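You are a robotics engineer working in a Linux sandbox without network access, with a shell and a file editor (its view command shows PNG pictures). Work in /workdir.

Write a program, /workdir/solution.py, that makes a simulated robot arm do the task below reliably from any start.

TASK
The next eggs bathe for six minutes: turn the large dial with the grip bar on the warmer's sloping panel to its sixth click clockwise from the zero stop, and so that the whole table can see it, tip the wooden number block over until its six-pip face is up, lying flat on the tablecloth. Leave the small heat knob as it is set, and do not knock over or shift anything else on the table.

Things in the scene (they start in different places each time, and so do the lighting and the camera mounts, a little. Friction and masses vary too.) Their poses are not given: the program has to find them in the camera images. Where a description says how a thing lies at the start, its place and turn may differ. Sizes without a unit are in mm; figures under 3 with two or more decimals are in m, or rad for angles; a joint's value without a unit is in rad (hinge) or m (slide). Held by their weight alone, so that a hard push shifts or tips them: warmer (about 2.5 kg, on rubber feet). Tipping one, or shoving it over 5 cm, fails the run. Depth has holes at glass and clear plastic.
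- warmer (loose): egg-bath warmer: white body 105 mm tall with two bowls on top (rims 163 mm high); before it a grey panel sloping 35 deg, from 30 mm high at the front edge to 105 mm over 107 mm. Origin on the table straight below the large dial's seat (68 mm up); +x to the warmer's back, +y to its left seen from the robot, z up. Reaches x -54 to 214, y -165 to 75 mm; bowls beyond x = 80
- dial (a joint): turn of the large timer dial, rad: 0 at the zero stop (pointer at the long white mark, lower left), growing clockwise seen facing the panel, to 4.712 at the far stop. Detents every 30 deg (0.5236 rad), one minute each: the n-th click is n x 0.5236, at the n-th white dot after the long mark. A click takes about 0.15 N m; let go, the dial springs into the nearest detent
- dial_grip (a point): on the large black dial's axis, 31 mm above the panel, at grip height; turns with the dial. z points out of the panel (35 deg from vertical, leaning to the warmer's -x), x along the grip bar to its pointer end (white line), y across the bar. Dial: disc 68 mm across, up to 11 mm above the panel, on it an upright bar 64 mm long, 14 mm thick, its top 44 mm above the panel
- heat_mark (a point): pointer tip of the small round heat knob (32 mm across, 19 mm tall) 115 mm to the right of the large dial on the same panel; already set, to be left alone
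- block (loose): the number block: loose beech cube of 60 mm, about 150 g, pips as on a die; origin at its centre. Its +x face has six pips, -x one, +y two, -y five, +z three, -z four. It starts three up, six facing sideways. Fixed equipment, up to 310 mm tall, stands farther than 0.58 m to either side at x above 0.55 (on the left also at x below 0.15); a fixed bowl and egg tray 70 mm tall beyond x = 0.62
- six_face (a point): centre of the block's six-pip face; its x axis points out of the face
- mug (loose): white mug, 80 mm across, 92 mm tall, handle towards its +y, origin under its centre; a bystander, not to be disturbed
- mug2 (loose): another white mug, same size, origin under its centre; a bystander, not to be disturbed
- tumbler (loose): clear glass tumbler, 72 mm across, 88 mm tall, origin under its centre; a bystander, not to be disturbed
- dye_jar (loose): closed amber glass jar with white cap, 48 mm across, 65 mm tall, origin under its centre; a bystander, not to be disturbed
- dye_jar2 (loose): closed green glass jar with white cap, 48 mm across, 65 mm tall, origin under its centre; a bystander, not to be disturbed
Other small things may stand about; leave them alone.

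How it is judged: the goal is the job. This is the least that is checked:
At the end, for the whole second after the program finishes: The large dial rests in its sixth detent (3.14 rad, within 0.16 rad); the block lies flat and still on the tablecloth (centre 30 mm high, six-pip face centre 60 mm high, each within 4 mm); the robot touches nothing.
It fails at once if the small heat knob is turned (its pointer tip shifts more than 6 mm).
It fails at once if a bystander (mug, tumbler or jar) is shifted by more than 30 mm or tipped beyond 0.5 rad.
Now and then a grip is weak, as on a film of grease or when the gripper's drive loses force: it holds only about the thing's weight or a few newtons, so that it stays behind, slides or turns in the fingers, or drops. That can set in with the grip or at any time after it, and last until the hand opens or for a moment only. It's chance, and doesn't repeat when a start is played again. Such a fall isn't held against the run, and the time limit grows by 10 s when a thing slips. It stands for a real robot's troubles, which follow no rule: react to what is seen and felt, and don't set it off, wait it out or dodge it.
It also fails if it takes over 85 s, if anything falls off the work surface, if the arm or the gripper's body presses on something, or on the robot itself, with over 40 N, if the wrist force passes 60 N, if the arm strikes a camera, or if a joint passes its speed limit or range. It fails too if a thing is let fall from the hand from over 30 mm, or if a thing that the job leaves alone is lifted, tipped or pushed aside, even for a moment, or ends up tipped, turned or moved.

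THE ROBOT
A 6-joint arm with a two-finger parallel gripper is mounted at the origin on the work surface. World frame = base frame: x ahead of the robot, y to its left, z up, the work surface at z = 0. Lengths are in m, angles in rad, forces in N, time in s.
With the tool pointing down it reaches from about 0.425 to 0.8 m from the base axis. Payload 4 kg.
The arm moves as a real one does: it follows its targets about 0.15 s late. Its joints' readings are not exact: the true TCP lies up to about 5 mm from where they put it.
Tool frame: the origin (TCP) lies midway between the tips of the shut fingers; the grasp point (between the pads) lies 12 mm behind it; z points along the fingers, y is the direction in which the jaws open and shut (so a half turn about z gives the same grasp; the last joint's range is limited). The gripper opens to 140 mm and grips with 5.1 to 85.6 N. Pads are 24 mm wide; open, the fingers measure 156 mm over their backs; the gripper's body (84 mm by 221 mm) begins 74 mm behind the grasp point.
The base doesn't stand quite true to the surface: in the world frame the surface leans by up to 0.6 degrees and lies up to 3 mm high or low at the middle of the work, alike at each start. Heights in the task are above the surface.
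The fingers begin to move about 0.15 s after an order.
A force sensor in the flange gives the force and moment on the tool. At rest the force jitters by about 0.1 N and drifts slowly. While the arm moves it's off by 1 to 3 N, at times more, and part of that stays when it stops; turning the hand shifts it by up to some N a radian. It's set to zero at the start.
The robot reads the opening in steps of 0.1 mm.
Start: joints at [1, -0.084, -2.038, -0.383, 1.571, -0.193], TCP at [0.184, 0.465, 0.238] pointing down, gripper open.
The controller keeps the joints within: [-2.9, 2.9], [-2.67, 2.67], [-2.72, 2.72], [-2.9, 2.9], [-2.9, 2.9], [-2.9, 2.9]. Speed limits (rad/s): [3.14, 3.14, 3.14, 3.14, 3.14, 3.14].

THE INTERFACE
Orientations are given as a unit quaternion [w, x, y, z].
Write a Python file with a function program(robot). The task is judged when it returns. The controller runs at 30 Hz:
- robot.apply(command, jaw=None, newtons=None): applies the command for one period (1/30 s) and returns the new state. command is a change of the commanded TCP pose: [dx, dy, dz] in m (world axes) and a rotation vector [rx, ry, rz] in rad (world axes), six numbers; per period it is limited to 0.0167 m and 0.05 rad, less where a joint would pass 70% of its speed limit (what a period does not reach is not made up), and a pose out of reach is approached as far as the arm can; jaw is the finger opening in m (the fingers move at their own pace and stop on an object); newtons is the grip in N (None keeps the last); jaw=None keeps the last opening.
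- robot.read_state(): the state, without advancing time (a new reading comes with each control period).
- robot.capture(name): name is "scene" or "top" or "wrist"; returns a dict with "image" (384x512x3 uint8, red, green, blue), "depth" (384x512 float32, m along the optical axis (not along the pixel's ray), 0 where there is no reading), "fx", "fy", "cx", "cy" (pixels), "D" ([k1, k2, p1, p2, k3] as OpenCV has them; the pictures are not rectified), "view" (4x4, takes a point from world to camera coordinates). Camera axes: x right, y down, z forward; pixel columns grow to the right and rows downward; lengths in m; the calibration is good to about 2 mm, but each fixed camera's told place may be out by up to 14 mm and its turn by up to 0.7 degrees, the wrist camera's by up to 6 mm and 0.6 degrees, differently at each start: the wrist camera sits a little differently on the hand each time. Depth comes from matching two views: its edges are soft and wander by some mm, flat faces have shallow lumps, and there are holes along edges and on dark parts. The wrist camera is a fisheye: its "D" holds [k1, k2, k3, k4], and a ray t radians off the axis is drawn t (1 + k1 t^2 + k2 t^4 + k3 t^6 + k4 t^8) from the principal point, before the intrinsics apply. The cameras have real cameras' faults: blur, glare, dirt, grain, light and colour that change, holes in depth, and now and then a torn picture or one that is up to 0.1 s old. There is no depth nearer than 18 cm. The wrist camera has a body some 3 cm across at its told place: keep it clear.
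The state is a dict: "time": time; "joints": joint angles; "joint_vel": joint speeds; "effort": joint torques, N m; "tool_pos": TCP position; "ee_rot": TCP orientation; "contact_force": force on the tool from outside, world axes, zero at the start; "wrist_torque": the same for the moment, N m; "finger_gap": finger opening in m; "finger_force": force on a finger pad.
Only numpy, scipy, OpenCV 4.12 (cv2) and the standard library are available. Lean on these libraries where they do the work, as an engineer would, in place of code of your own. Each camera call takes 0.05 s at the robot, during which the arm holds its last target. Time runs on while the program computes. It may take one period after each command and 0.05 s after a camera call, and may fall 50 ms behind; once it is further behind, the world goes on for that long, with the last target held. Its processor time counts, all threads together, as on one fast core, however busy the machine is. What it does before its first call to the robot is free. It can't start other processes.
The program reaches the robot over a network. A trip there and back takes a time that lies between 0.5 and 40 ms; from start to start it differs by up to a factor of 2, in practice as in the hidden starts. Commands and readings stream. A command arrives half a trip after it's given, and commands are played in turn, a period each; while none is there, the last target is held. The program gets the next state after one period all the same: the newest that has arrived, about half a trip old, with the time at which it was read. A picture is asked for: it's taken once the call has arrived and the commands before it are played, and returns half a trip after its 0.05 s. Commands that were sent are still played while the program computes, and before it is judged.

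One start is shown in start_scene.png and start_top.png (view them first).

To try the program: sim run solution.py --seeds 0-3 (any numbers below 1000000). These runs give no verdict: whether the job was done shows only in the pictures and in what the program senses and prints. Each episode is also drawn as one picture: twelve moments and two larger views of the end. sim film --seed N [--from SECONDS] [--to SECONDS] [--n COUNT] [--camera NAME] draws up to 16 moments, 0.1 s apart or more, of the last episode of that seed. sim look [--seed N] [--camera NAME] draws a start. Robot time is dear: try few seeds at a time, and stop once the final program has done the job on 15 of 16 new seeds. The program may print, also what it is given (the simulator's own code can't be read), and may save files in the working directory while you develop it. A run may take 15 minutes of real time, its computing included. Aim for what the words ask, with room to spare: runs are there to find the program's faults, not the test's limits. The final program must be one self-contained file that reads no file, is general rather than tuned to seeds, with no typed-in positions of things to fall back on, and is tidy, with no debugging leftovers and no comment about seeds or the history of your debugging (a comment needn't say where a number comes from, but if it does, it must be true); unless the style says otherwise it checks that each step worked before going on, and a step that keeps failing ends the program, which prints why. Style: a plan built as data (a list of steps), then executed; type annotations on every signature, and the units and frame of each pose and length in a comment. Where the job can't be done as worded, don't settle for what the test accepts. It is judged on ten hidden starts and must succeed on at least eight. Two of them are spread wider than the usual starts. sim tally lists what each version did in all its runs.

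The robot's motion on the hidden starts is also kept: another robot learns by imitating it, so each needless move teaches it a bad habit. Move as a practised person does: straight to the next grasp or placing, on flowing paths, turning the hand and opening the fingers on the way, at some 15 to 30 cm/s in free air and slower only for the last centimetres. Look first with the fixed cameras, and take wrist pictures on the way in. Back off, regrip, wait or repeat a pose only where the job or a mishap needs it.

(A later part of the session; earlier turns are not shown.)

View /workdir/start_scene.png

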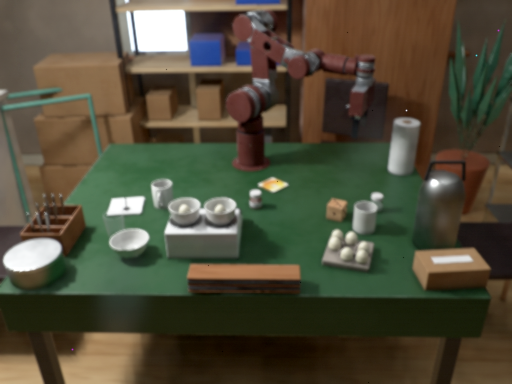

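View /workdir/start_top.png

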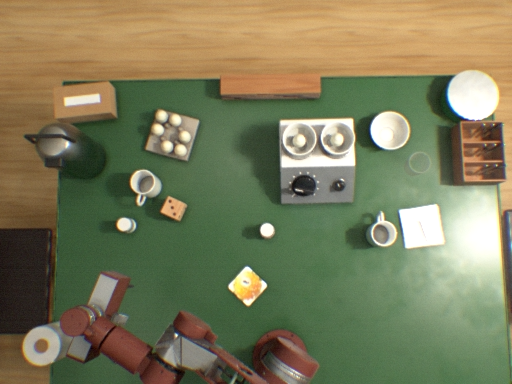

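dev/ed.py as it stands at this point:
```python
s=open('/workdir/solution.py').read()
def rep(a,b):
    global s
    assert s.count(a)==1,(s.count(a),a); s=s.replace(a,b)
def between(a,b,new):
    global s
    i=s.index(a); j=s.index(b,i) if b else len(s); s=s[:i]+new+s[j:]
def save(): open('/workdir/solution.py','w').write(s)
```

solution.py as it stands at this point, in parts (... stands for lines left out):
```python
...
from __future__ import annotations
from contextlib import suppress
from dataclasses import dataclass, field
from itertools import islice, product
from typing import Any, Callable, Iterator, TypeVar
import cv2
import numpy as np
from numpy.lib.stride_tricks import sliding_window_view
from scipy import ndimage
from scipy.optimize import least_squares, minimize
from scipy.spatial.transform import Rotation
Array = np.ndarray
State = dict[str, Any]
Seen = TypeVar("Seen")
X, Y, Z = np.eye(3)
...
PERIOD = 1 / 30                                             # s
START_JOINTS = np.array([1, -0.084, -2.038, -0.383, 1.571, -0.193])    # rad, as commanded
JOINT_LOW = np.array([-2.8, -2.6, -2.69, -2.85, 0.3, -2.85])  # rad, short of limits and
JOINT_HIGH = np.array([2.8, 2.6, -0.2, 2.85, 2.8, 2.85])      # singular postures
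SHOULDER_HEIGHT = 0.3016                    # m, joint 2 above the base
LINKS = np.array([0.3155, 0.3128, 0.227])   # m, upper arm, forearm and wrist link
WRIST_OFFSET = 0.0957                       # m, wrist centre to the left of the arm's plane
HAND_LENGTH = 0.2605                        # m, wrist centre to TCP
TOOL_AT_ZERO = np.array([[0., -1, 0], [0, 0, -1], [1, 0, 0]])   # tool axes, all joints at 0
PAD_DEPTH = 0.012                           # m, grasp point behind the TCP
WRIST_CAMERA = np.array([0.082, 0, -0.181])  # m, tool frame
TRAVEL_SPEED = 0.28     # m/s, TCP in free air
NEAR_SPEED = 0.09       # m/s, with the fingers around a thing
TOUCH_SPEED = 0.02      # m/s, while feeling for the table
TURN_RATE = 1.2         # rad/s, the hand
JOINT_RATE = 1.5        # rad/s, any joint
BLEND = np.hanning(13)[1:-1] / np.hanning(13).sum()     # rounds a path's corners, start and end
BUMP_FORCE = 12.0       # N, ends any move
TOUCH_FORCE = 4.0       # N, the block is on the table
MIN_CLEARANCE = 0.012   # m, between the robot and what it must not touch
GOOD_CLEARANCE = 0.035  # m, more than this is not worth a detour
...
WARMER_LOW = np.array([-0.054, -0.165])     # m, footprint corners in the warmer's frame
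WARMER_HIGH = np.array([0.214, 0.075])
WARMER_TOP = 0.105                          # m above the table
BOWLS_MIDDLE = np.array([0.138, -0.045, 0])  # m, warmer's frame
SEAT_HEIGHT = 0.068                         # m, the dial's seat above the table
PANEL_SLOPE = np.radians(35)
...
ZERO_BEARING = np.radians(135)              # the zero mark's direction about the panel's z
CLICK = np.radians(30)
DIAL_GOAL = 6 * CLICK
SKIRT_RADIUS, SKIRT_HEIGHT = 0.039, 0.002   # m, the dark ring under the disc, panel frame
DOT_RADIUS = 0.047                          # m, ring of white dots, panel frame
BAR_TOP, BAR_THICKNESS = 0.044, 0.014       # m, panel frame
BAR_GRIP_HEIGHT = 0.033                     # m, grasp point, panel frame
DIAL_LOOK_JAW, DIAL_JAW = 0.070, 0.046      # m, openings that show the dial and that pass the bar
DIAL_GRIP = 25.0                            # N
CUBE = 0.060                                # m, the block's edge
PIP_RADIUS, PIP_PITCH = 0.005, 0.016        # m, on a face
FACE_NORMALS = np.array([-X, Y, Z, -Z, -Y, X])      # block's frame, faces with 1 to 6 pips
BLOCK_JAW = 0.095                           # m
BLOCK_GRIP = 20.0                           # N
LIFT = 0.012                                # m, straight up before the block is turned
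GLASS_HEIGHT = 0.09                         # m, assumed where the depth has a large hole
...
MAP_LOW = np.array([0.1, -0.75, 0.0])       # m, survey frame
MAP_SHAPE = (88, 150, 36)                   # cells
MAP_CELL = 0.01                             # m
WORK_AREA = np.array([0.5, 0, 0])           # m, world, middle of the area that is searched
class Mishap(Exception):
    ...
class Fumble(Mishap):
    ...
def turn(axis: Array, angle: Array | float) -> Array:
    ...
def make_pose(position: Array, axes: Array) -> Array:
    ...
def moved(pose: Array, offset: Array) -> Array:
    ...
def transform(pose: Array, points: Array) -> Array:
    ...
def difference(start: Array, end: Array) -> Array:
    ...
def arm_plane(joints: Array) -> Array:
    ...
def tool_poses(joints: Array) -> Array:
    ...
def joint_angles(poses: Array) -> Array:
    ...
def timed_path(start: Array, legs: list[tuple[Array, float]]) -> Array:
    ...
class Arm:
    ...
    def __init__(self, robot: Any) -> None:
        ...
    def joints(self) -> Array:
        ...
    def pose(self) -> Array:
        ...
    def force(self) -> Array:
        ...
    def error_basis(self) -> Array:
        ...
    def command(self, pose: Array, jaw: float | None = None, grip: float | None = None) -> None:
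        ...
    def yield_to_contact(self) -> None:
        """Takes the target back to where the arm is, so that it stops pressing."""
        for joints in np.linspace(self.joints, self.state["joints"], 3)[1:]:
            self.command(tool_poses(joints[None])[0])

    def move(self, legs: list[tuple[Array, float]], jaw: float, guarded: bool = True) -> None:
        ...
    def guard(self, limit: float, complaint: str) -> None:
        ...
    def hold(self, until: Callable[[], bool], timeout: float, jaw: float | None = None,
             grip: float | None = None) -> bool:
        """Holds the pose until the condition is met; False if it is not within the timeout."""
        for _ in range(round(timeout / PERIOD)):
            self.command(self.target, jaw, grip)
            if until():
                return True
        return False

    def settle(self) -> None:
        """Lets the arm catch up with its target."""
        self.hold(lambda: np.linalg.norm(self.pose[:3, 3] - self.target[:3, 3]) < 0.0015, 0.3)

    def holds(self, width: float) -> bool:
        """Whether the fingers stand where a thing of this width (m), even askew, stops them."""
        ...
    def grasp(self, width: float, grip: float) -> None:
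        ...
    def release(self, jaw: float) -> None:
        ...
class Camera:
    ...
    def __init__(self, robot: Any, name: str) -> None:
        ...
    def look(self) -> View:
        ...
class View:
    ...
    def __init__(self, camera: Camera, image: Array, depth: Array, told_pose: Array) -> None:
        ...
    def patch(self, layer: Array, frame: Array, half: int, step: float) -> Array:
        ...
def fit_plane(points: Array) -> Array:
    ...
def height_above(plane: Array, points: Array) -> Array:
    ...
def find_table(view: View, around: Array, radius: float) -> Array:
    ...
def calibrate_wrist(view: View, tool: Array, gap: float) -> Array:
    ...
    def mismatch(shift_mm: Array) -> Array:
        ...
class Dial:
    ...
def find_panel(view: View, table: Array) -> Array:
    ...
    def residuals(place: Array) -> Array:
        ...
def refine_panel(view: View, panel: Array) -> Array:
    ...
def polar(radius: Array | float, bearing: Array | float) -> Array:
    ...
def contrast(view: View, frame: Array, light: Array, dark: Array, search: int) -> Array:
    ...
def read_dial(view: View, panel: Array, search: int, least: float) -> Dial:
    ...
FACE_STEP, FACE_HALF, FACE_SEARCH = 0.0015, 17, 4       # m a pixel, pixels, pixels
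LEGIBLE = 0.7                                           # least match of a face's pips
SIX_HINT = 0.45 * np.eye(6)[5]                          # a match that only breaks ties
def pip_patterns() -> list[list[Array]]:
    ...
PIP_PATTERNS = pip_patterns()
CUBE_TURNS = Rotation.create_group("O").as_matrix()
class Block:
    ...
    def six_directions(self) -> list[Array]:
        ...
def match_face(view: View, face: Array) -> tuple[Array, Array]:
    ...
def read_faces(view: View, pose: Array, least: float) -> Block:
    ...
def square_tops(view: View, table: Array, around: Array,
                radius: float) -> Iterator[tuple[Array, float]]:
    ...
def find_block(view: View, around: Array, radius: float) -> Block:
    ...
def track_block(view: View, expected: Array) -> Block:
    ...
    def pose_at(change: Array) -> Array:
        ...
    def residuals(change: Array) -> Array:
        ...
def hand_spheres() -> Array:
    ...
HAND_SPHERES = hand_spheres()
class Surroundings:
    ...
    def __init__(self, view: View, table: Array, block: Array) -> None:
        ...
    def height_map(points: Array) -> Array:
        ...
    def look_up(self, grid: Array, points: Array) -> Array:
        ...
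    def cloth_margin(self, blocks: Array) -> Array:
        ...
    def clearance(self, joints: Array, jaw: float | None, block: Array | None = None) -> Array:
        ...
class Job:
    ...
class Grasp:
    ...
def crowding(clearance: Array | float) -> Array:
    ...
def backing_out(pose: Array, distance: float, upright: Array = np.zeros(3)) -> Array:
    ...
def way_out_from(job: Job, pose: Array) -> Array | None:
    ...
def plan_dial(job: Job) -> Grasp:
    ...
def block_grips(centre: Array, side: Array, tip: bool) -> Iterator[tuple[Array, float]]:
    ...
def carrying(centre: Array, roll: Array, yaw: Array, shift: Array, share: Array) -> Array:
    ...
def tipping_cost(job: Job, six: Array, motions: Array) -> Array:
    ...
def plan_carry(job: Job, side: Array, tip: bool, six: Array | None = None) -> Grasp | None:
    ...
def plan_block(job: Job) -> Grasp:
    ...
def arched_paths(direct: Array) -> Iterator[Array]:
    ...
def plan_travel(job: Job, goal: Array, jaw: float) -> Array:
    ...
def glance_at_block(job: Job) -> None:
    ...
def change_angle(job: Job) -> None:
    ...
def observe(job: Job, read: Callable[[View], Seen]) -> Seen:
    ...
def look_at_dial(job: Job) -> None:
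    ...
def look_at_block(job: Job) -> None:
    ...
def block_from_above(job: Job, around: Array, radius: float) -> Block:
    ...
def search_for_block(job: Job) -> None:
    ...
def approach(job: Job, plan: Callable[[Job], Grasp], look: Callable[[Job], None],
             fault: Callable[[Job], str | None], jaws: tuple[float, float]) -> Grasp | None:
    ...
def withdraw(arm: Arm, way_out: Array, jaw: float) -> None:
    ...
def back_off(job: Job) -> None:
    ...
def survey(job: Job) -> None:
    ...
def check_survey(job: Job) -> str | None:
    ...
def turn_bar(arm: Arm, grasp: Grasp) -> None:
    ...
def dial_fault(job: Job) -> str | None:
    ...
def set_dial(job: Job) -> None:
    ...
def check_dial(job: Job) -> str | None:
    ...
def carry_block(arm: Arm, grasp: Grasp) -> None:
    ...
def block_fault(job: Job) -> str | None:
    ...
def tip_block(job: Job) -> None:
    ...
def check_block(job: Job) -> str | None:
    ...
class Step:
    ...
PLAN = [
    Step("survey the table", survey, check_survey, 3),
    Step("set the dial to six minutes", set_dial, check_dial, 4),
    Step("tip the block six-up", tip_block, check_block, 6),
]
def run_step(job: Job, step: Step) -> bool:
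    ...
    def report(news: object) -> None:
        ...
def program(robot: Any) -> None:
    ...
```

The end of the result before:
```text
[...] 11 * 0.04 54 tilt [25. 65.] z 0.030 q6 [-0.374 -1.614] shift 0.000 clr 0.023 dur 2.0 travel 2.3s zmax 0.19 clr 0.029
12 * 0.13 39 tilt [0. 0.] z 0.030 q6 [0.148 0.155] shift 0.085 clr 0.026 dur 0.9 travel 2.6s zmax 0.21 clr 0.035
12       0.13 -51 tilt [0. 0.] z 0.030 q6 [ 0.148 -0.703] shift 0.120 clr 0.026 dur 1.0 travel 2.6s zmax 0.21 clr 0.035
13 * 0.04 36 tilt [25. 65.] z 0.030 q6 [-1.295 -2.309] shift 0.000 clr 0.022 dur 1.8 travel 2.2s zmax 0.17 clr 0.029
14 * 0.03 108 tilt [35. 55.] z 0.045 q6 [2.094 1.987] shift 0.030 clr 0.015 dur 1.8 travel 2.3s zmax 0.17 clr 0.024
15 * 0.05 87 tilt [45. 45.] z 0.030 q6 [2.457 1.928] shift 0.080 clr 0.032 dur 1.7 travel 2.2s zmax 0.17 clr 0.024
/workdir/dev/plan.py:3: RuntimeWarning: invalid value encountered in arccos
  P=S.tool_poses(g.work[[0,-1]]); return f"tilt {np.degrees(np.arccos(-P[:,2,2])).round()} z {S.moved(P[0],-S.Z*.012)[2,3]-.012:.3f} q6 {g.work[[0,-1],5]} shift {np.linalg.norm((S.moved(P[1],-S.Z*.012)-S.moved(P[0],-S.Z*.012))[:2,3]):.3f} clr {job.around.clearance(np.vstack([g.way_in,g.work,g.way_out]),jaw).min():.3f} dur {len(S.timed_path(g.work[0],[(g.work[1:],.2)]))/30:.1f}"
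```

```bash
cd /workdir; cat > dev/e8.py <<'E'
from ed import *
rep("""        for joints in np.linspace(self.joints, self.state["joints"], 3)[1:]:
            self.command(tool_poses(joints[None])[0])
""","""        lead = difference(self.pose, self.target)
        periods = 2 + int(max(np.linalg.norm(lead[:3]) / 0.014, np.linalg.norm(lead[3:]) / 0.04))
        for pose in tool_poses(np.linspace(self.joints, self.state["joints"], periods + 1)[1:]):
            self.command(pose)
""")
between("    def settle","    def holds",'''    def is_at_target(self, tolerance: float) -> bool:
        """Whether the TCP and the wrist are both within the tolerance (m) of their targets."""
        ends = np.array([[0, 0, 0], -HAND_LENGTH * Z])
        errors = transform(self.pose, ends) - transform(self.target, ends)
        return np.linalg.norm(errors, axis=1).max() < tolerance

    def settle(self) -> None:
        """Lets the arm catch up. If it stays well off, the controller has cut a command short,
        and the measured pose is the true target."""
        if not (self.hold(lambda: self.is_at_target(0.0025), 0.3)
                or self.hold(lambda: self.is_at_target(0.006), 0.3)):
            self.target = self.pose

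''')
save()
E
(cd dev; python3 e8.py); awk 'length>100{print FILENAME": "FNR}' solution.py; wc -l solution.py; sed -n '395,1100p' solution.py | head -c 29000
```

```text
solution.py: 676
solution.py: 926
solution.py: 1006
1161 solution.py
        inset = np.minimum(local - WARMER_LOW, WARMER_HIGH - local).min(1)
        roof = np.clip(SEAT_HEIGHT + np.tan(PANEL_SLOPE) * local[:, 0], 0, WARMER_TOP)
        return np.minimum(heights[near], WARMER_TOP) - roof * np.clip(inset / 0.008 + 0.5, 0, 1)

    x, y, yaw = least_squares(residuals, [*origin, yaw], loss="soft_l1", f_scale=0.005,
                              max_nfev=15).x
    seat = np.array([x, y, table @ [x, y, 1] + SEAT_HEIGHT])
    return make_pose(seat, turn(Z, yaw) @ turn(Y, -PANEL_SLOPE))


def refine_panel(view: View, panel: Array) -> Array:
    """The panel frame laid onto the panel's face as a close view's depth has it."""
    points = view.points[::2, ::2][view.valid[::2, ::2]]
    points = points[np.linalg.norm(points - panel[:3, 3], axis=1) < 0.2]
    for _ in range(2):
        local = transform(np.linalg.inv(panel), points)
        on_face = np.all(np.abs(local - [0, -0.045, 0]) < [0.05, 0.11, 0.035], axis=1)
        a, b, c = fit_plane(local[on_face])
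        normal = panel[:3, :3] @ [-a, -b, 1] / np.linalg.norm([a, b, 1])
        left = np.cross(normal, Z) / np.linalg.norm(np.cross(normal, Z))
        panel = make_pose(panel[:3, 3] + c * panel[:3, 2],
                          np.c_[np.cross(left, normal), left, normal])
    return panel


def polar(radius: Array | float, bearing: Array | float) -> Array:
    """Points (m) in a plane."""
    return np.stack([radius * np.cos(bearing), radius * np.sin(bearing)], -1)


def contrast(view: View, frame: Array, light: Array, dark: Array, search: int) -> Array:
    """How much lighter (-1 to 1) the light points are than their dark partners (m, in the frame's
    xy plane), for each shift of up to search mm; the last two axes are the y and x shifts."""
    half = 55
    patch = view.patch(view.brightness, frame, half + search, 0.001)
    shifted = sliding_window_view(cv2.GaussianBlur(patch, (0, 0), 0.7), (2 * search + 1,) * 2)
    a, b = (np.round(points * 1000).astype(int) + half for points in (light, dark))
    step = shifted[a[..., 1], a[..., 0]] - shifted[b[..., 1], b[..., 0]]
    return np.tanh(step / 0.3).mean(-3)


def read_dial(view: View, panel: Array, search: int, least: float) -> Dial:
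    """Centres the panel frame on the dial, within search mm, and reads the white pointer.
    Both must show with at least the given contrast (0 to 1)."""
    rim = np.linspace(0, 2 * np.pi, 60, endpoint=False)
    dots = np.repeat(ZERO_BEARING - CLICK * np.arange(10), 2)
    score = contrast(view, moved(panel, Z * SKIRT_HEIGHT), polar(SKIRT_RADIUS + 0.002, rim),
                     polar(SKIRT_RADIUS - 0.002, rim), search)
    score += contrast(view, panel, polar(DOT_RADIUS, dots),
                      polar(DOT_RADIUS, dots + np.tile([0.13, -0.13], 10)), search)
    if score.max() < 1.5 * least:
        raise Mishap("the dial is not in sight")
    row, column = ndimage.center_of_mass(np.maximum(score - 0.85 * score.max(), 0))
    panel = moved(panel, 0.001 * np.array([column - search, row - search, 0]))

    angles = np.radians(np.arange(-10, 281, 2))
    bearings = (ZERO_BEARING - angles)[:, None]
    line = polar(np.repeat(np.linspace(0.009, 0.028, 8), 2), bearings)
    beside = line + polar(np.tile([0.0045, -0.0045], 8), bearings + np.pi / 2)
    match = contrast(view, moved(panel, Z * BAR_TOP), line, beside, 2).max((1, 2))
    if match.max() < least:
        raise Mishap("the dial's pointer cannot be read")
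    peak = (np.abs(angles - angles[match.argmax()]) < CLICK) * (match - 0.8 * match.max())
    return Dial(panel, float(np.average(angles, weights=np.maximum(peak, 0))))


# ================================================================== seeing the block
FACE_STEP, FACE_HALF, FACE_SEARCH = 0.0015, 17, 4       # m a pixel, pixels, pixels
LEGIBLE = 0.7                                           # least match of a face's pips
SIX_HINT = 0.45 * np.eye(6)[5]                          # a match that only breaks ties


def pip_patterns() -> list[list[Array]]:
    """For one to six pips, how a face looks: as it is, and turned by a quarter."""
    corners = [(-1, -1), (1, 1), (-1, 1), (1, -1)]
    layouts = [[(0, 0)], corners[:2], corners[:2] + [(0, 0)], corners, corners + [(0, 0)],
               corners + [(-1, 0), (1, 0)]]
    grid = FACE_STEP * (np.indices((2 * FACE_HALF + 1,) * 2).T - FACE_HALF)
    patterns = []
    for layout in layouts:
        distance = np.linalg.norm(grid[:, :, None] - PIP_PITCH * np.array(layout), axis=-1).min(-1)
        face = cv2.GaussianBlur((distance < PIP_RADIUS).astype(np.float32), (0, 0), 1.0)
        patterns.append([face, np.rot90(face).copy()])
    return patterns


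PIP_PATTERNS = pip_patterns()
CUBE_TURNS = Rotation.create_group("O").as_matrix()


@dataclass
class Block:
    pose: Array                         # at its centre, z up, x and y out of two side faces
    faces: list[tuple[Array, Array]]    # outward normal (world) and match to 1 to 6 pips, as seen

    def six_directions(self) -> list[Array]:
        """The directions (world) in which the six may face, the likeliest first."""
        axes = self.pose[:3, :3] @ CUBE_TURNS
        normals = axes @ FACE_NORMALS.T
        support = np.zeros(len(axes))
        for normal, match in self.faces:
            support += match[(normal @ normals).argmax(1)] ** 2
        directions: list[Array] = []
        for index in np.argsort(-support):
            six = axes[index, :, 0]
            if support[index] > support.max() - 0.15 and all(six @ d < 0.5 for d in directions):
                directions.append(six)
        return directions


def match_face(view: View, face: Array) -> tuple[Array, Array]:
    """A face's match (0 to 1) to each of the 6 x 2 pip patterns, and the best one's centre (m,
    face's frame). A face cut off by the picture's edge or lost in glare matches nothing."""
    patch = view.patch(view.brightness, face, FACE_HALF + FACE_SEARCH, FACE_STEP)
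    spots = cv2.morphologyEx(cv2.GaussianBlur(patch, (0, 0), 0.8), cv2.MORPH_BLACKHAT,
                             np.ones((11, 11), np.uint8))
    inner = (slice(2 * FACE_SEARCH, -2 * FACE_SEARCH),) * 2
    if patch[inner].min() == 0 or spots[inner].max() < 0.11:
        return np.zeros((6, 2)), np.zeros(3)
    maps = np.array([[cv2.matchTemplate(spots, pattern, cv2.TM_CCOEFF_NORMED)
                      for pattern in patterns] for patterns in PIP_PATTERNS])
    *_, row, column = np.unravel_index(maps.argmax(), maps.shape)
    centre = FACE_STEP * np.array([column - FACE_SEARCH, row - FACE_SEARCH, 0])
    return np.maximum(maps.max((2, 3)), 0), centre


def read_faces(view: View, pose: Array, least: float) -> Block:
    """The block at this pose, with the faces whose pips match at least that well (0 to 1)."""
    block = Block(pose, [])
    for axes in [np.eye(3), *(turn(Z, np.arange(4) * np.pi / 2) @ turn(Y, np.pi / 2))]:
        face = moved(pose @ make_pose(np.zeros(3), axes), Z * CUBE / 2)
        sight = view.pose[:3, 3] - face[:3, 3]
        pixels_across = view.camera.matrix[0, 0] * CUBE * (sight @ face[:3, 2]) / (sight @ sight)
        match = match_face(view, face)[0] if pixels_across > 8 else np.zeros((6, 2))
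        if match.max() > least:
            block.faces.append((face[:3, 2], match.max(1)))
        if match[2].max() == match.max() > LEGIBLE:
            # The three's pips run from -x-y to +x+y of the block, which tells the six's axis.
            block.faces += [(sign * face[:3, match[2].argmax()], SIX_HINT) for sign in (1, -1)]
    return block


def square_tops(view: View, table: Array, around: Array,
                radius: float) -> Iterator[tuple[Array, float]]:
    """Flat tops of about the block's height and size within radius (m) of a point (m, world):
    the pose of each and the error of its size (m)."""
    level = view.valid & (np.abs(height_above(table, view.points) - CUBE + 0.002) < 0.012)
    near = cv2.magnitude(*cv2.split(view.points[..., :2] - around[:2])) < radius + CUBE
    mask = cv2.medianBlur((level & near).astype(np.uint8), 5)
    _, labels, stats, _ = cv2.connectedComponentsWithStats(mask, connectivity=4)
    yaws = turn(Z, np.radians(np.arange(0, 90, 3)))
    for label in np.flatnonzero(stats[:, cv2.CC_STAT_AREA] > 80)[1:]:
        points = view.points[(labels == label) & level]
        # The tightest square around the patch, stray points at its edges left out.
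        low, high = np.percentile(points[::1 + len(points) // 800] @ yaws, (3, 97), axis=1)
        best = (high - low)[:, :2].sum(1).argmin()
        x, y, _ = yaws[best] @ (low + high)[best] / 2
        error = np.abs((high - low)[best, :2] - 0.95 * CUBE).max()
        if error < 0.02:
            yield make_pose(np.array([x, y, table @ [x, y, 1] + CUBE]), yaws[best]), error


def find_block(view: View, around: Array, radius: float) -> Block:
    """The block within radius (m) of a point (m, world), told by its top face: by the pips or,
    where they are not legible, by a close fit in size."""
    table = find_table(view, around, radius + 0.2)
    options = []
    for outline, error in square_tops(view, table, around, radius):
        options.append((LEGIBLE * (1.05 - 10 * error), outline))
        for yaw in np.radians(np.arange(-18, 19, 3)):
            face = outline @ make_pose(np.zeros(3), turn(Z, yaw))
            match, centre = match_face(view, face)
            options.append((match.max() - 0.1 * abs(yaw), moved(face, centre)))
    score, top = max(options, key=lambda option: option[0], default=(0, None))
    if score < LEGIBLE:
        raise Mishap("the block is not in sight")
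    return read_faces(view, moved(top, -Z * CUBE / 2), 0.8 * LEGIBLE)


def track_block(view: View, expected: Array) -> Block:
    """The block near its expected pose, from its sides if the top face does not show."""
    try:
        return find_block(view, expected[:3, 3], 0.04)
    except Mishap:
        table = find_table(view, expected[:3, 3], 0.25)
    points = view.points[view.valid]
    points = points[np.linalg.norm(points - expected[:3, 3], axis=1) < CUBE + 0.01]
    points = points[height_above(table, points) > 0.012]
    if len(points) < 100:
        raise Mishap("the block is not in sight")

    def pose_at(change: Array) -> Array:
        x, y = expected[:2, 3] + change[:2]
        return make_pose(np.array([x, y, table @ [x, y, 1] + CUBE / 2]),
                         turn(Z, change[2]) @ expected[:3, :3])

    def residuals(change: Array) -> Array:
        local = transform(np.linalg.inv(pose_at(change)), points[::1 + len(points) // 400])
        return np.r_[np.abs(local).max(1) - CUBE / 2, change * [0.3, 0.3, 0.05]]

    fit = least_squares(residuals, np.zeros(3), loss="cauchy", f_scale=0.003, max_nfev=20)
    block = read_faces(view, pose_at(fit.x), LEGIBLE)
    if not block.faces:
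        raise Mishap("the block is not in sight")
    return block


# ================================================================== what stands in the way
def hand_spheres() -> Array:
    """The gripper's body, the wrist camera and the wrist as (x, y, z, radius), m, tool frame."""
    body = [(x, y, z, 0.0) for x in (-0.042, 0, 0.042) for y in np.linspace(-0.11, 0.11, 9)
            for z in (-0.086, -0.125, -0.17) if x or abs(y) > 0.1 or z > -0.1]
    return np.array(body + [(*WRIST_CAMERA, 0.025), (0, 0, -0.21, 0.045), (0, 0, -0.27, 0.045)])


HAND_SPHERES = hand_spheres()


class Surroundings:
    """Distances to everything on the table but the block, and where the cloth is bare."""

    def __init__(self, view: View, table: Array, block: Array) -> None:
        self.offset = np.zeros(3)       # m, world minus survey frame
        points = np.dstack([view.points[..., :2], height_above(table, view.points)])
        reach = np.abs(transform(np.linalg.inv(block), view.points)[..., :2]).max(-1)
        others = ~ndimage.binary_dilation(view.valid & (reach < 0.6 * CUBE), iterations=3)
        robot = view.valid & (points[..., 2] > 0.2) & (np.abs(points[..., 1]) < 0.58)
        others &= ~ndimage.binary_dilation(robot, iterations=4)
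        solid = others & view.valid & (points[..., 2] > 0.02)
        heights = self.height_map(points[solid])

        # Glass stands where its hole in the depth covers both its top and its foot.
        holes = ndimage.binary_opening(others & ~view.valid, iterations=2)
        holes = ndimage.binary_fill_holes(ndimage.binary_closing(holes, iterations=4))
        eye, rays = view.pose[:3, 3], view.camera.rays[holes] @ view.pose[:3, :3].T
        top, foot = (self.height_map(eye + rays * (z - eye[2]) / rays[:, 2:]) > -0.5
                     for z in (GLASS_HEIGHT, 0))
        heights = np.where(top & ndimage.binary_dilation(foot), np.maximum(heights, GLASS_HEIGHT),
                           heights)

        # Thin rims read too low, so each small thing counts a little taller than its peak.
        things, count = ndimage.label(heights > 0)
        peaks = ndimage.maximum(heights, things, np.arange(count + 1))[things]
        heights = np.where((things > 0) & (peaks < WARMER_TOP), peaks + 0.005, heights)
        free = np.arange(MAP_SHAPE[2]) * MAP_CELL > heights[..., None] + MAP_CELL / 2
        self.distance = MAP_CELL * ndimage.distance_transform_edt(free)

        # Flat things such as a napkin show only by being paler than the cloth.
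        red = cv2.GaussianBlur(view.image[..., 0], (0, 0), 1.0)
        pale = cv2.subtract(red, cv2.medianBlur(red, 101)) > 25
        bare = (heights < 0) & (self.height_map(points[pale & others & view.valid]) < -0.5)
        self.cloth = MAP_CELL * ndimage.distance_transform_edt(bare)

    @staticmethod
    def height_map(points: Array) -> Array:
        """The highest of the points (m, survey frame) in each cell, or -1 if there is none."""
        cells = np.round((points - MAP_LOW)[:, :2] / MAP_CELL).astype(int)
        inside = np.all((cells >= 0) & (cells < MAP_SHAPE[:2]), axis=1)
        heights = np.full(MAP_SHAPE[:2], -1.0)
        np.maximum.at(heights, tuple(cells[inside].T), points[inside, 2])
        return heights

    def look_up(self, grid: Array, points: Array) -> Array:
        """One of the maps' values (m) at points (m, world)."""
        cells = np.moveaxis((points - self.offset - MAP_LOW) / MAP_CELL, -1, 0)
        return ndimage.map_coordinates(grid, cells[:grid.ndim], order=1, mode="nearest")

    def cloth_margin(self, blocks: Array) -> Array:
        """Bare cloth around the block in each of these poses, m; about 0 if it is on a thing."""
        outline = CUBE / 2 * np.array(list(product((-1, 0, 1), (-1, 0, 1), (0,))))
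        return self.look_up(self.cloth, transform(blocks, outline)).min(-1)

    def clearance(self, joints: Array, jaw: float | None, block: Array | None = None) -> Array:
        """For rows of joint angles, the least gap (m) to things, the table and the robot itself;
        negative off the joints' range. The fingers count if their opening (m) is given, and the
        block if its pose is."""
        fingers = [] if jaw is None else [(0, side * jaw / 2, z, 0.014) for side in (1, -1)
                                          for z in (-0.008, -0.03, -0.055)]
        spheres = np.vstack([HAND_SPHERES, *fingers])
        elbow, fourth, wrist = np.moveaxis(arm_plane(joints), 1, 0)
        arm = np.stack([np.insert(point, 1, left, axis=1) for point, left in
                        ((fourth, 0), (fourth, WRIST_OFFSET), ((fourth + wrist) / 2, WRIST_OFFSET))],
                       1) @ turn(Z, -joints[:, 0])
        centres = np.hstack([arm, transform(tool_poses(joints), spheres[:, :3])])
        radii = np.r_[0.055, 0.055, 0.045, spheres[:, 3]]
        gaps = self.look_up(self.distance, centres)
        above_table = slice(len(radii) - len(fingers))
        gaps[:, above_table] = np.minimum(gaps, centres[..., 2] - self.offset[2])[:, above_table]
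        if block is not None:
            outside = np.abs(transform(np.linalg.inv(block), centres)) - CUBE / 2
            gaps = np.minimum(gaps, np.linalg.norm(np.maximum(outside, 0), axis=-1))
        to_column = np.hypot(fourth[:, 0], np.maximum(fourth[:, 1] - SHOULDER_HEIGHT, 0)) - 0.11
        to_elbow = np.linalg.norm(wrist - elbow, axis=1) - 0.115
        in_range = np.all((joints > JOINT_LOW) & (joints < JOINT_HIGH), axis=1)
        return np.where(in_range, np.min([(gaps - radii).min(1), to_column, to_elbow], 0), -1.0)


# ================================================================== planning
@dataclass
class Job:
    """The robot and all that is known of the table."""
    arm: Arm
    top: Camera
    wrist: Camera
    around: Surroundings = field(init=False)
    dial: Dial = field(init=False)
    block: Block = field(init=False)
    block_handled: bool = False     # touched since it was last seen


@dataclass
class Grasp:
    """One grasp as joint waypoints: from the viewpoint in, the work while holding, and out."""
    way_in: Array
    work: Array
    way_out: Array
    cost: float


def crowding(clearance: Array | float) -> Array:
    """The cost of a clearance (m), on a par with radians of needless turning."""
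    return np.where(clearance < MIN_CLEARANCE, np.inf,
                    40 * np.maximum(GOOD_CLEARANCE - clearance, 0))


def backing_out(pose: Array, distance: float, upright: Array = np.zeros(3)) -> Array:
    """Joint waypoints from a TCP pose back along the fingers by distance (m), while the hand
    swings about the grasp point by the rotation vector upright (rad, world axes)."""
    share = np.linspace(0, 1, 8)
    grasp_point = moved(pose, -Z * PAD_DEPTH)[:3, 3]
    swung = make_pose(grasp_point, turn(upright, share) @ pose[:3, :3])
    return joint_angles(moved(swung, (PAD_DEPTH - distance * share)[:, None] * Z))


def way_out_from(job: Job, pose: Array) -> Array | None:
    """The straightest clear way back from a TCP pose to a viewpoint, as joint waypoints."""
    outward = pose[:3, 3] * [1, 1, 0] / np.linalg.norm(pose[:2, 3])
    for swing in np.radians([0, 10, 20, 30, 40]):
        way = backing_out(pose, 0.07, swing * np.cross(Z, outward))
        room = job.around.clearance(way, None)
        if room.min() >= max(min(room[0], MIN_CLEARANCE), 0):
            return way
    return None


def plan_dial(job: Job) -> Grasp:
    """The grasp that takes the dial furthest to its goal. Close to the base the arm has no room
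    to point straight down the dial's axis, so the hand may lean along the bar and, if that is
    not enough, sit a little askew across it."""
    dial, options = job.dial, []
    step = np.copysign(CLICK / 4, dial.angle - DIAL_GOAL)
    angles = np.r_[dial.angle, np.arange(DIAL_GOAL, dial.angle, step)[::-1]]
    stops = np.arange(len(angles) - 1, 1, -4)       # the detents on the way
    for lean, skew, flip in product(np.radians([0, 10, -10, 20, -20, 30, -30, 40]),
                                    np.radians([0, 8, -8, 16, -16]), (0, np.pi)):
        grip = turn(Y, lean) @ turn(X, skew) @ turn(Z, flip) @ turn(X, np.pi)
        axes = turn(Z, ZERO_BEARING - angles) @ grip
        poses = moved(dial.panel @ make_pose(Z * BAR_GRIP_HEIGHT, axes), Z * PAD_DEPTH)
        joints = joint_angles(poses)
        room = np.minimum.accumulate(job.around.clearance(joints, None, job.block.pose))
        for stop in stops[room[stops] >= MIN_CLEARANCE]:
            cost = (10 * abs(DIAL_GOAL - angles[stop]) + 2 * abs(lean) + 10 * abs(skew)
                    + crowding(room[stop]) / 2 + 0.6 * np.abs(joints[0] - job.arm.joints).max())
            options.append((cost, poses[[0, stop]], joints[:stop + 1]))
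    for cost, ends, joints in sorted(options, key=lambda option: option[0]):
        way_in, way_out = (way_out_from(job, pose) for pose in ends)
        if way_in is not None and way_out is not None:
            return Grasp(way_in[::-1], joints, way_out, cost)
    raise Mishap("the arm has no clear grasp on the dial")


def block_grips(centre: Array, side: Array, tip: bool) -> Iterator[tuple[Array, float]]:
    """TCP poses on the block at centre (m, world), each with its cost: the jaws lie across a
    side (world direction) and the hand leans towards it. A grip towards that side's upper edge
    holds less surely, but keeps the hand higher before and after tipping."""
    across = np.cross(Z, side)
    leans = np.radians([45, 35, 55, 25, 65, 17, 10] if tip else [0, 20, -20])
    for off_centre, lean, flip in product((0, 0.015), leans, (1, -1)):      # m, rad, sign
        axes = turn(across, lean) @ np.c_[flip * side, -flip * across, -Z]
        grip = moved(make_pose(centre + off_centre * (side * tip + Z), axes), Z * PAD_DEPTH)
        yield grip, 1.5 * abs(lean - leans[0]) + 60 * off_centre


def carrying(centre: Array, roll: Array, yaw: Array, shift: Array, share: Array) -> Array:
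    """The block's motion (4x4, world frame) a share (0 to 1) of the way through a low carry from
    centre (m) that rolls it (rotation vector, rad), then yaws it (rad) and shifts it (m)."""
    lift = LIFT * (1 + 1.25 * np.sin(np.pi * share))
    position = centre + share[..., None] * shift + lift[..., None] * Z
    return moved(make_pose(position, turn(Z, share * yaw) @ turn(roll, share)), -centre)


def tipping_cost(job: Job, six: Array, motions: Array) -> Array:
    """How cramped it would be to tip the side six (world direction) up, for each of the motions
    (4x4, world frame) that the block might be given first."""
    centre = job.block.pose[:3, 3]
    tipped = moved(make_pose(centre, turn(np.cross(six, Z), np.pi / 2)), -centre)
    costs = []
    for grip, cost in islice(block_grips(centre, six, True), 4):
        poses = motions[:, None] @ [moved(grip, -0.08 * Z), grip, tipped @ grip]
        room = job.around.clearance(joint_angles(poses.reshape(-1, 4, 4)), BLOCK_JAW)
        costs.append(cost + 2 * crowding(room.reshape(-1, 3).min(1)))
    return np.minimum(np.min(costs, 0), 10)


def plan_carry(job: Job, side: Array, tip: bool, six: Array | None = None) -> Grasp | None:
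    """The cheapest clear way to grip the block across a side (world direction) and set it on
    bare cloth. With tip, that side comes up; with six, the place suits tipping that side next."""
    block, around = job.block.pose, job.around
    centre, roll = block[:3, 3], np.cross(side, Z) * np.pi / 2 * tip
    steps = np.arange(-3, 4) * (0.04 if tip else 0.06)      # m
    places = np.array(list(product(steps, steps, [0], np.radians(np.arange(-120, 121, 20)))))
    shifts, yaws = places[:, :3], places[:, 3]
    motions = make_pose(-LIFT * Z, np.eye(3)) @ carrying(centre, roll, yaws, shifts, np.array(1.0))
    margins = around.cloth_margin(make_pose(centre + shifts, turn(Z, yaws) @ block[:3, :3]))
    place_costs = np.where(margins > 0.006, 8 * np.linalg.norm(shifts, axis=1) + 0.6 * np.abs(yaws)
                           + 40 * np.maximum(0.018 - margins, 0), np.inf)
    if six is not None:
        place_costs += tipping_cost(job, six, motions)

    options, best = [], np.inf
    for grip, cost in block_grips(centre, side, tip):
        way_in = backing_out(grip, 0.08)[::-1]
        cost += (crowding(around.clearance(way_in, BLOCK_JAW).min())
                 + 0.5 * np.abs(way_in[0] - job.arm.joints).max())
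        worthwhile = np.flatnonzero(cost + place_costs < best + 1.5)
        if len(worthwhile):
            ends = joint_angles(motions[worthwhile] @ grip)
            costs = cost + place_costs[worthwhile] + crowding(around.clearance(ends, BLOCK_JAW))
            best = min(best, costs.min())
            options += [(c, grip, way_in, i) for c, i in zip(costs, worthwhile) if np.isfinite(c)]
    for cost, grip, way_in, i in sorted(options, key=lambda option: option[0]):
        carry = carrying(centre, roll, yaws[i], shifts[i], np.linspace(0, 1, 19))
        held, end = transform(carry, centre[None])[:, 0], motions[i] @ grip
        work = joint_angles(np.vstack([carry @ grip, end[None]]))
        way_out = backing_out(end, 0.09, 0.4 * np.cross(Z, end[:3, 2]))
        cloth = around.look_up(around.cloth, held)
        if (around.look_up(around.distance, held).min() > 0.8 * CUBE
                and cloth.min() >= 0.9 * min(cloth[0], 0.7 * CUBE)
                and np.abs(np.diff(work, axis=0)).max() < 0.35
                and around.clearance(np.vstack([work, way_out]), BLOCK_JAW).min() >= MIN_CLEARANCE):
            return Grasp(way_in, work, way_out, cost)
    return None


def plan_block(job: Job) -> Grasp:
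    """The grasp that tips the six up, or else one that prepares for that. While the six's side
    is in doubt, the side towards the hand is tried first; its viewpoint settles the matter."""
    block = job.block.pose
    to_hand = (job.arm.target - block)[:3, 3] * [1, 1, 0]
    six = max(job.block.six_directions(), key=lambda direction: direction @ to_hand)
    sides = [sign * block[:3, axis] for axis in (0, 1) for sign in (1, -1)]
    sideways = abs(six[2]) < 0.5
    tips = [(six, True)] if sideways else [(side, True) for side in sides if six[2] < 0]
    shifts = [(side, False, six if sideways else None) for side in sides[::2]]
    for choices in (tips, shifts):
        grasps = [grasp for choice in choices if (grasp := plan_carry(job, *choice))]
        if grasps:
            return min(grasps, key=lambda grasp: grasp.cost)
    raise Mishap("the arm has no clear grasp on the block")


def arched_paths(direct: Array) -> Iterator[Array]:
    """A path of joint waypoints, then ever higher arches over it with the same ends."""
    yield direct
    bulge = np.abs(np.sin(np.linspace(0, np.pi, len(direct))))
    for height, shape in product((0.04, 0.08, 0.13, 0.2), (bulge, np.sqrt(bulge))):     # m
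        for outward in (0, 1):
            poses = tool_poses(direct)
            poses[:, 2, 3] += height * shape
            poses[:, :2, 3] *= 1 + outward * height * bulge[:, None]
            yield joint_angles(poses)
        yield direct - np.outer(2 * height * shape, np.eye(6)[1])      # by the shoulder alone


def plan_travel(job: Job, goal: Array, jaw: float) -> Array:
    """Joint waypoints to the goal joints, arching over whatever is in the way."""
    share, options = np.linspace(0, 1, 30), []
    for way in arched_paths(np.linspace(job.arm.joints, goal, len(share))):
        room = job.around.clearance(way, jaw, job.block.pose)
        from_ends = np.minimum(room[0] + 0.2 * share, room[-1] + 0.2 * (1 - share))
        shortfall = (np.minimum(GOOD_CLEARANCE, from_ends) - room).max()
        if shortfall < 0.005:
            return way[1:]
        if room.min() > min(room[0], room[-1], MIN_CLEARANCE) - 0.003:
            options.append((shortfall, way))
    if not options:
        raise Mishap("the arm has no clear path")
    return min(options, key=lambda option: option[0])[1][1:]


# ================================================================== looking and approaching
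def glance_at_block(job: Job) -> None:
    """While the six is in doubt, notes any of the block's faces that the wrist camera shows."""
    if len(job.block.six_directions()) == 1:
        return
    view = job.wrist.look()
    try:
        job.block.faces += track_block(view, job.block.pose).faces
    except Mishap:
        if job.around.offset.any():     # no depth at the picture's rim, but the place is known
            shifts = 0.007 * np.array(list(product((0, 1, -1), (0, 1, -1), (0,))))     # m
            nearby = moved(job.block.pose, shifts)
            job.block.faces += max((read_faces(view, pose, LEGIBLE).faces for pose in nearby),
                                   key=lambda faces: sum(match.max() ** 4 for _, match in faces))


def change_angle(job: Job) -> None:
    """Swings the hand to look at the same spot from another side, if there is room."""
    arm = job.arm
    jaw, ahead = arm.state["finger_gap"], moved(arm.target, 0.07 * Z)
    for axis in (X, -X, Y, -Y):
        way = np.linspace(arm.joints, backing_out(ahead, 0.11, 0.4 * ahead[:3, :3] @ axis)[-1], 6)
        if job.around.clearance(way[1:], jaw, job.block.pose).min() >= MIN_CLEARANCE:
            arm.move([(way, TRAVEL_SPEED)], jaw)
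            arm.settle()
            return


def observe(job: Job, read: Callable[[View], Seen]) -> Seen:
    """Reads a wrist picture; if two in a row are spoilt, a third from a changed angle."""
    job.arm.settle()
    for _ in range(2):
        with suppress(Mishap):
            return read(job.wrist.look())
    change_angle(job)
    return read(job.wrist.look())


def look_at_dial(job: Job) -> None:
    """Measures the dial from close by; the first time, this also corrects the survey."""
    before = job.dial
    job.dial = observe(job, lambda view: read_dial(view, refine_panel(view, before.panel), 35, 0.25))
    if not job.around.offset.any():
        job.around.offset = (job.dial.panel - before.panel)[:3, 3] * [1, 1, 0]
        job.block.pose[:3, 3] += job.around.offset
    glance_at_block(job)


def look_at_block(job: Job) -> None:
    """Measures the block, untouched since
```

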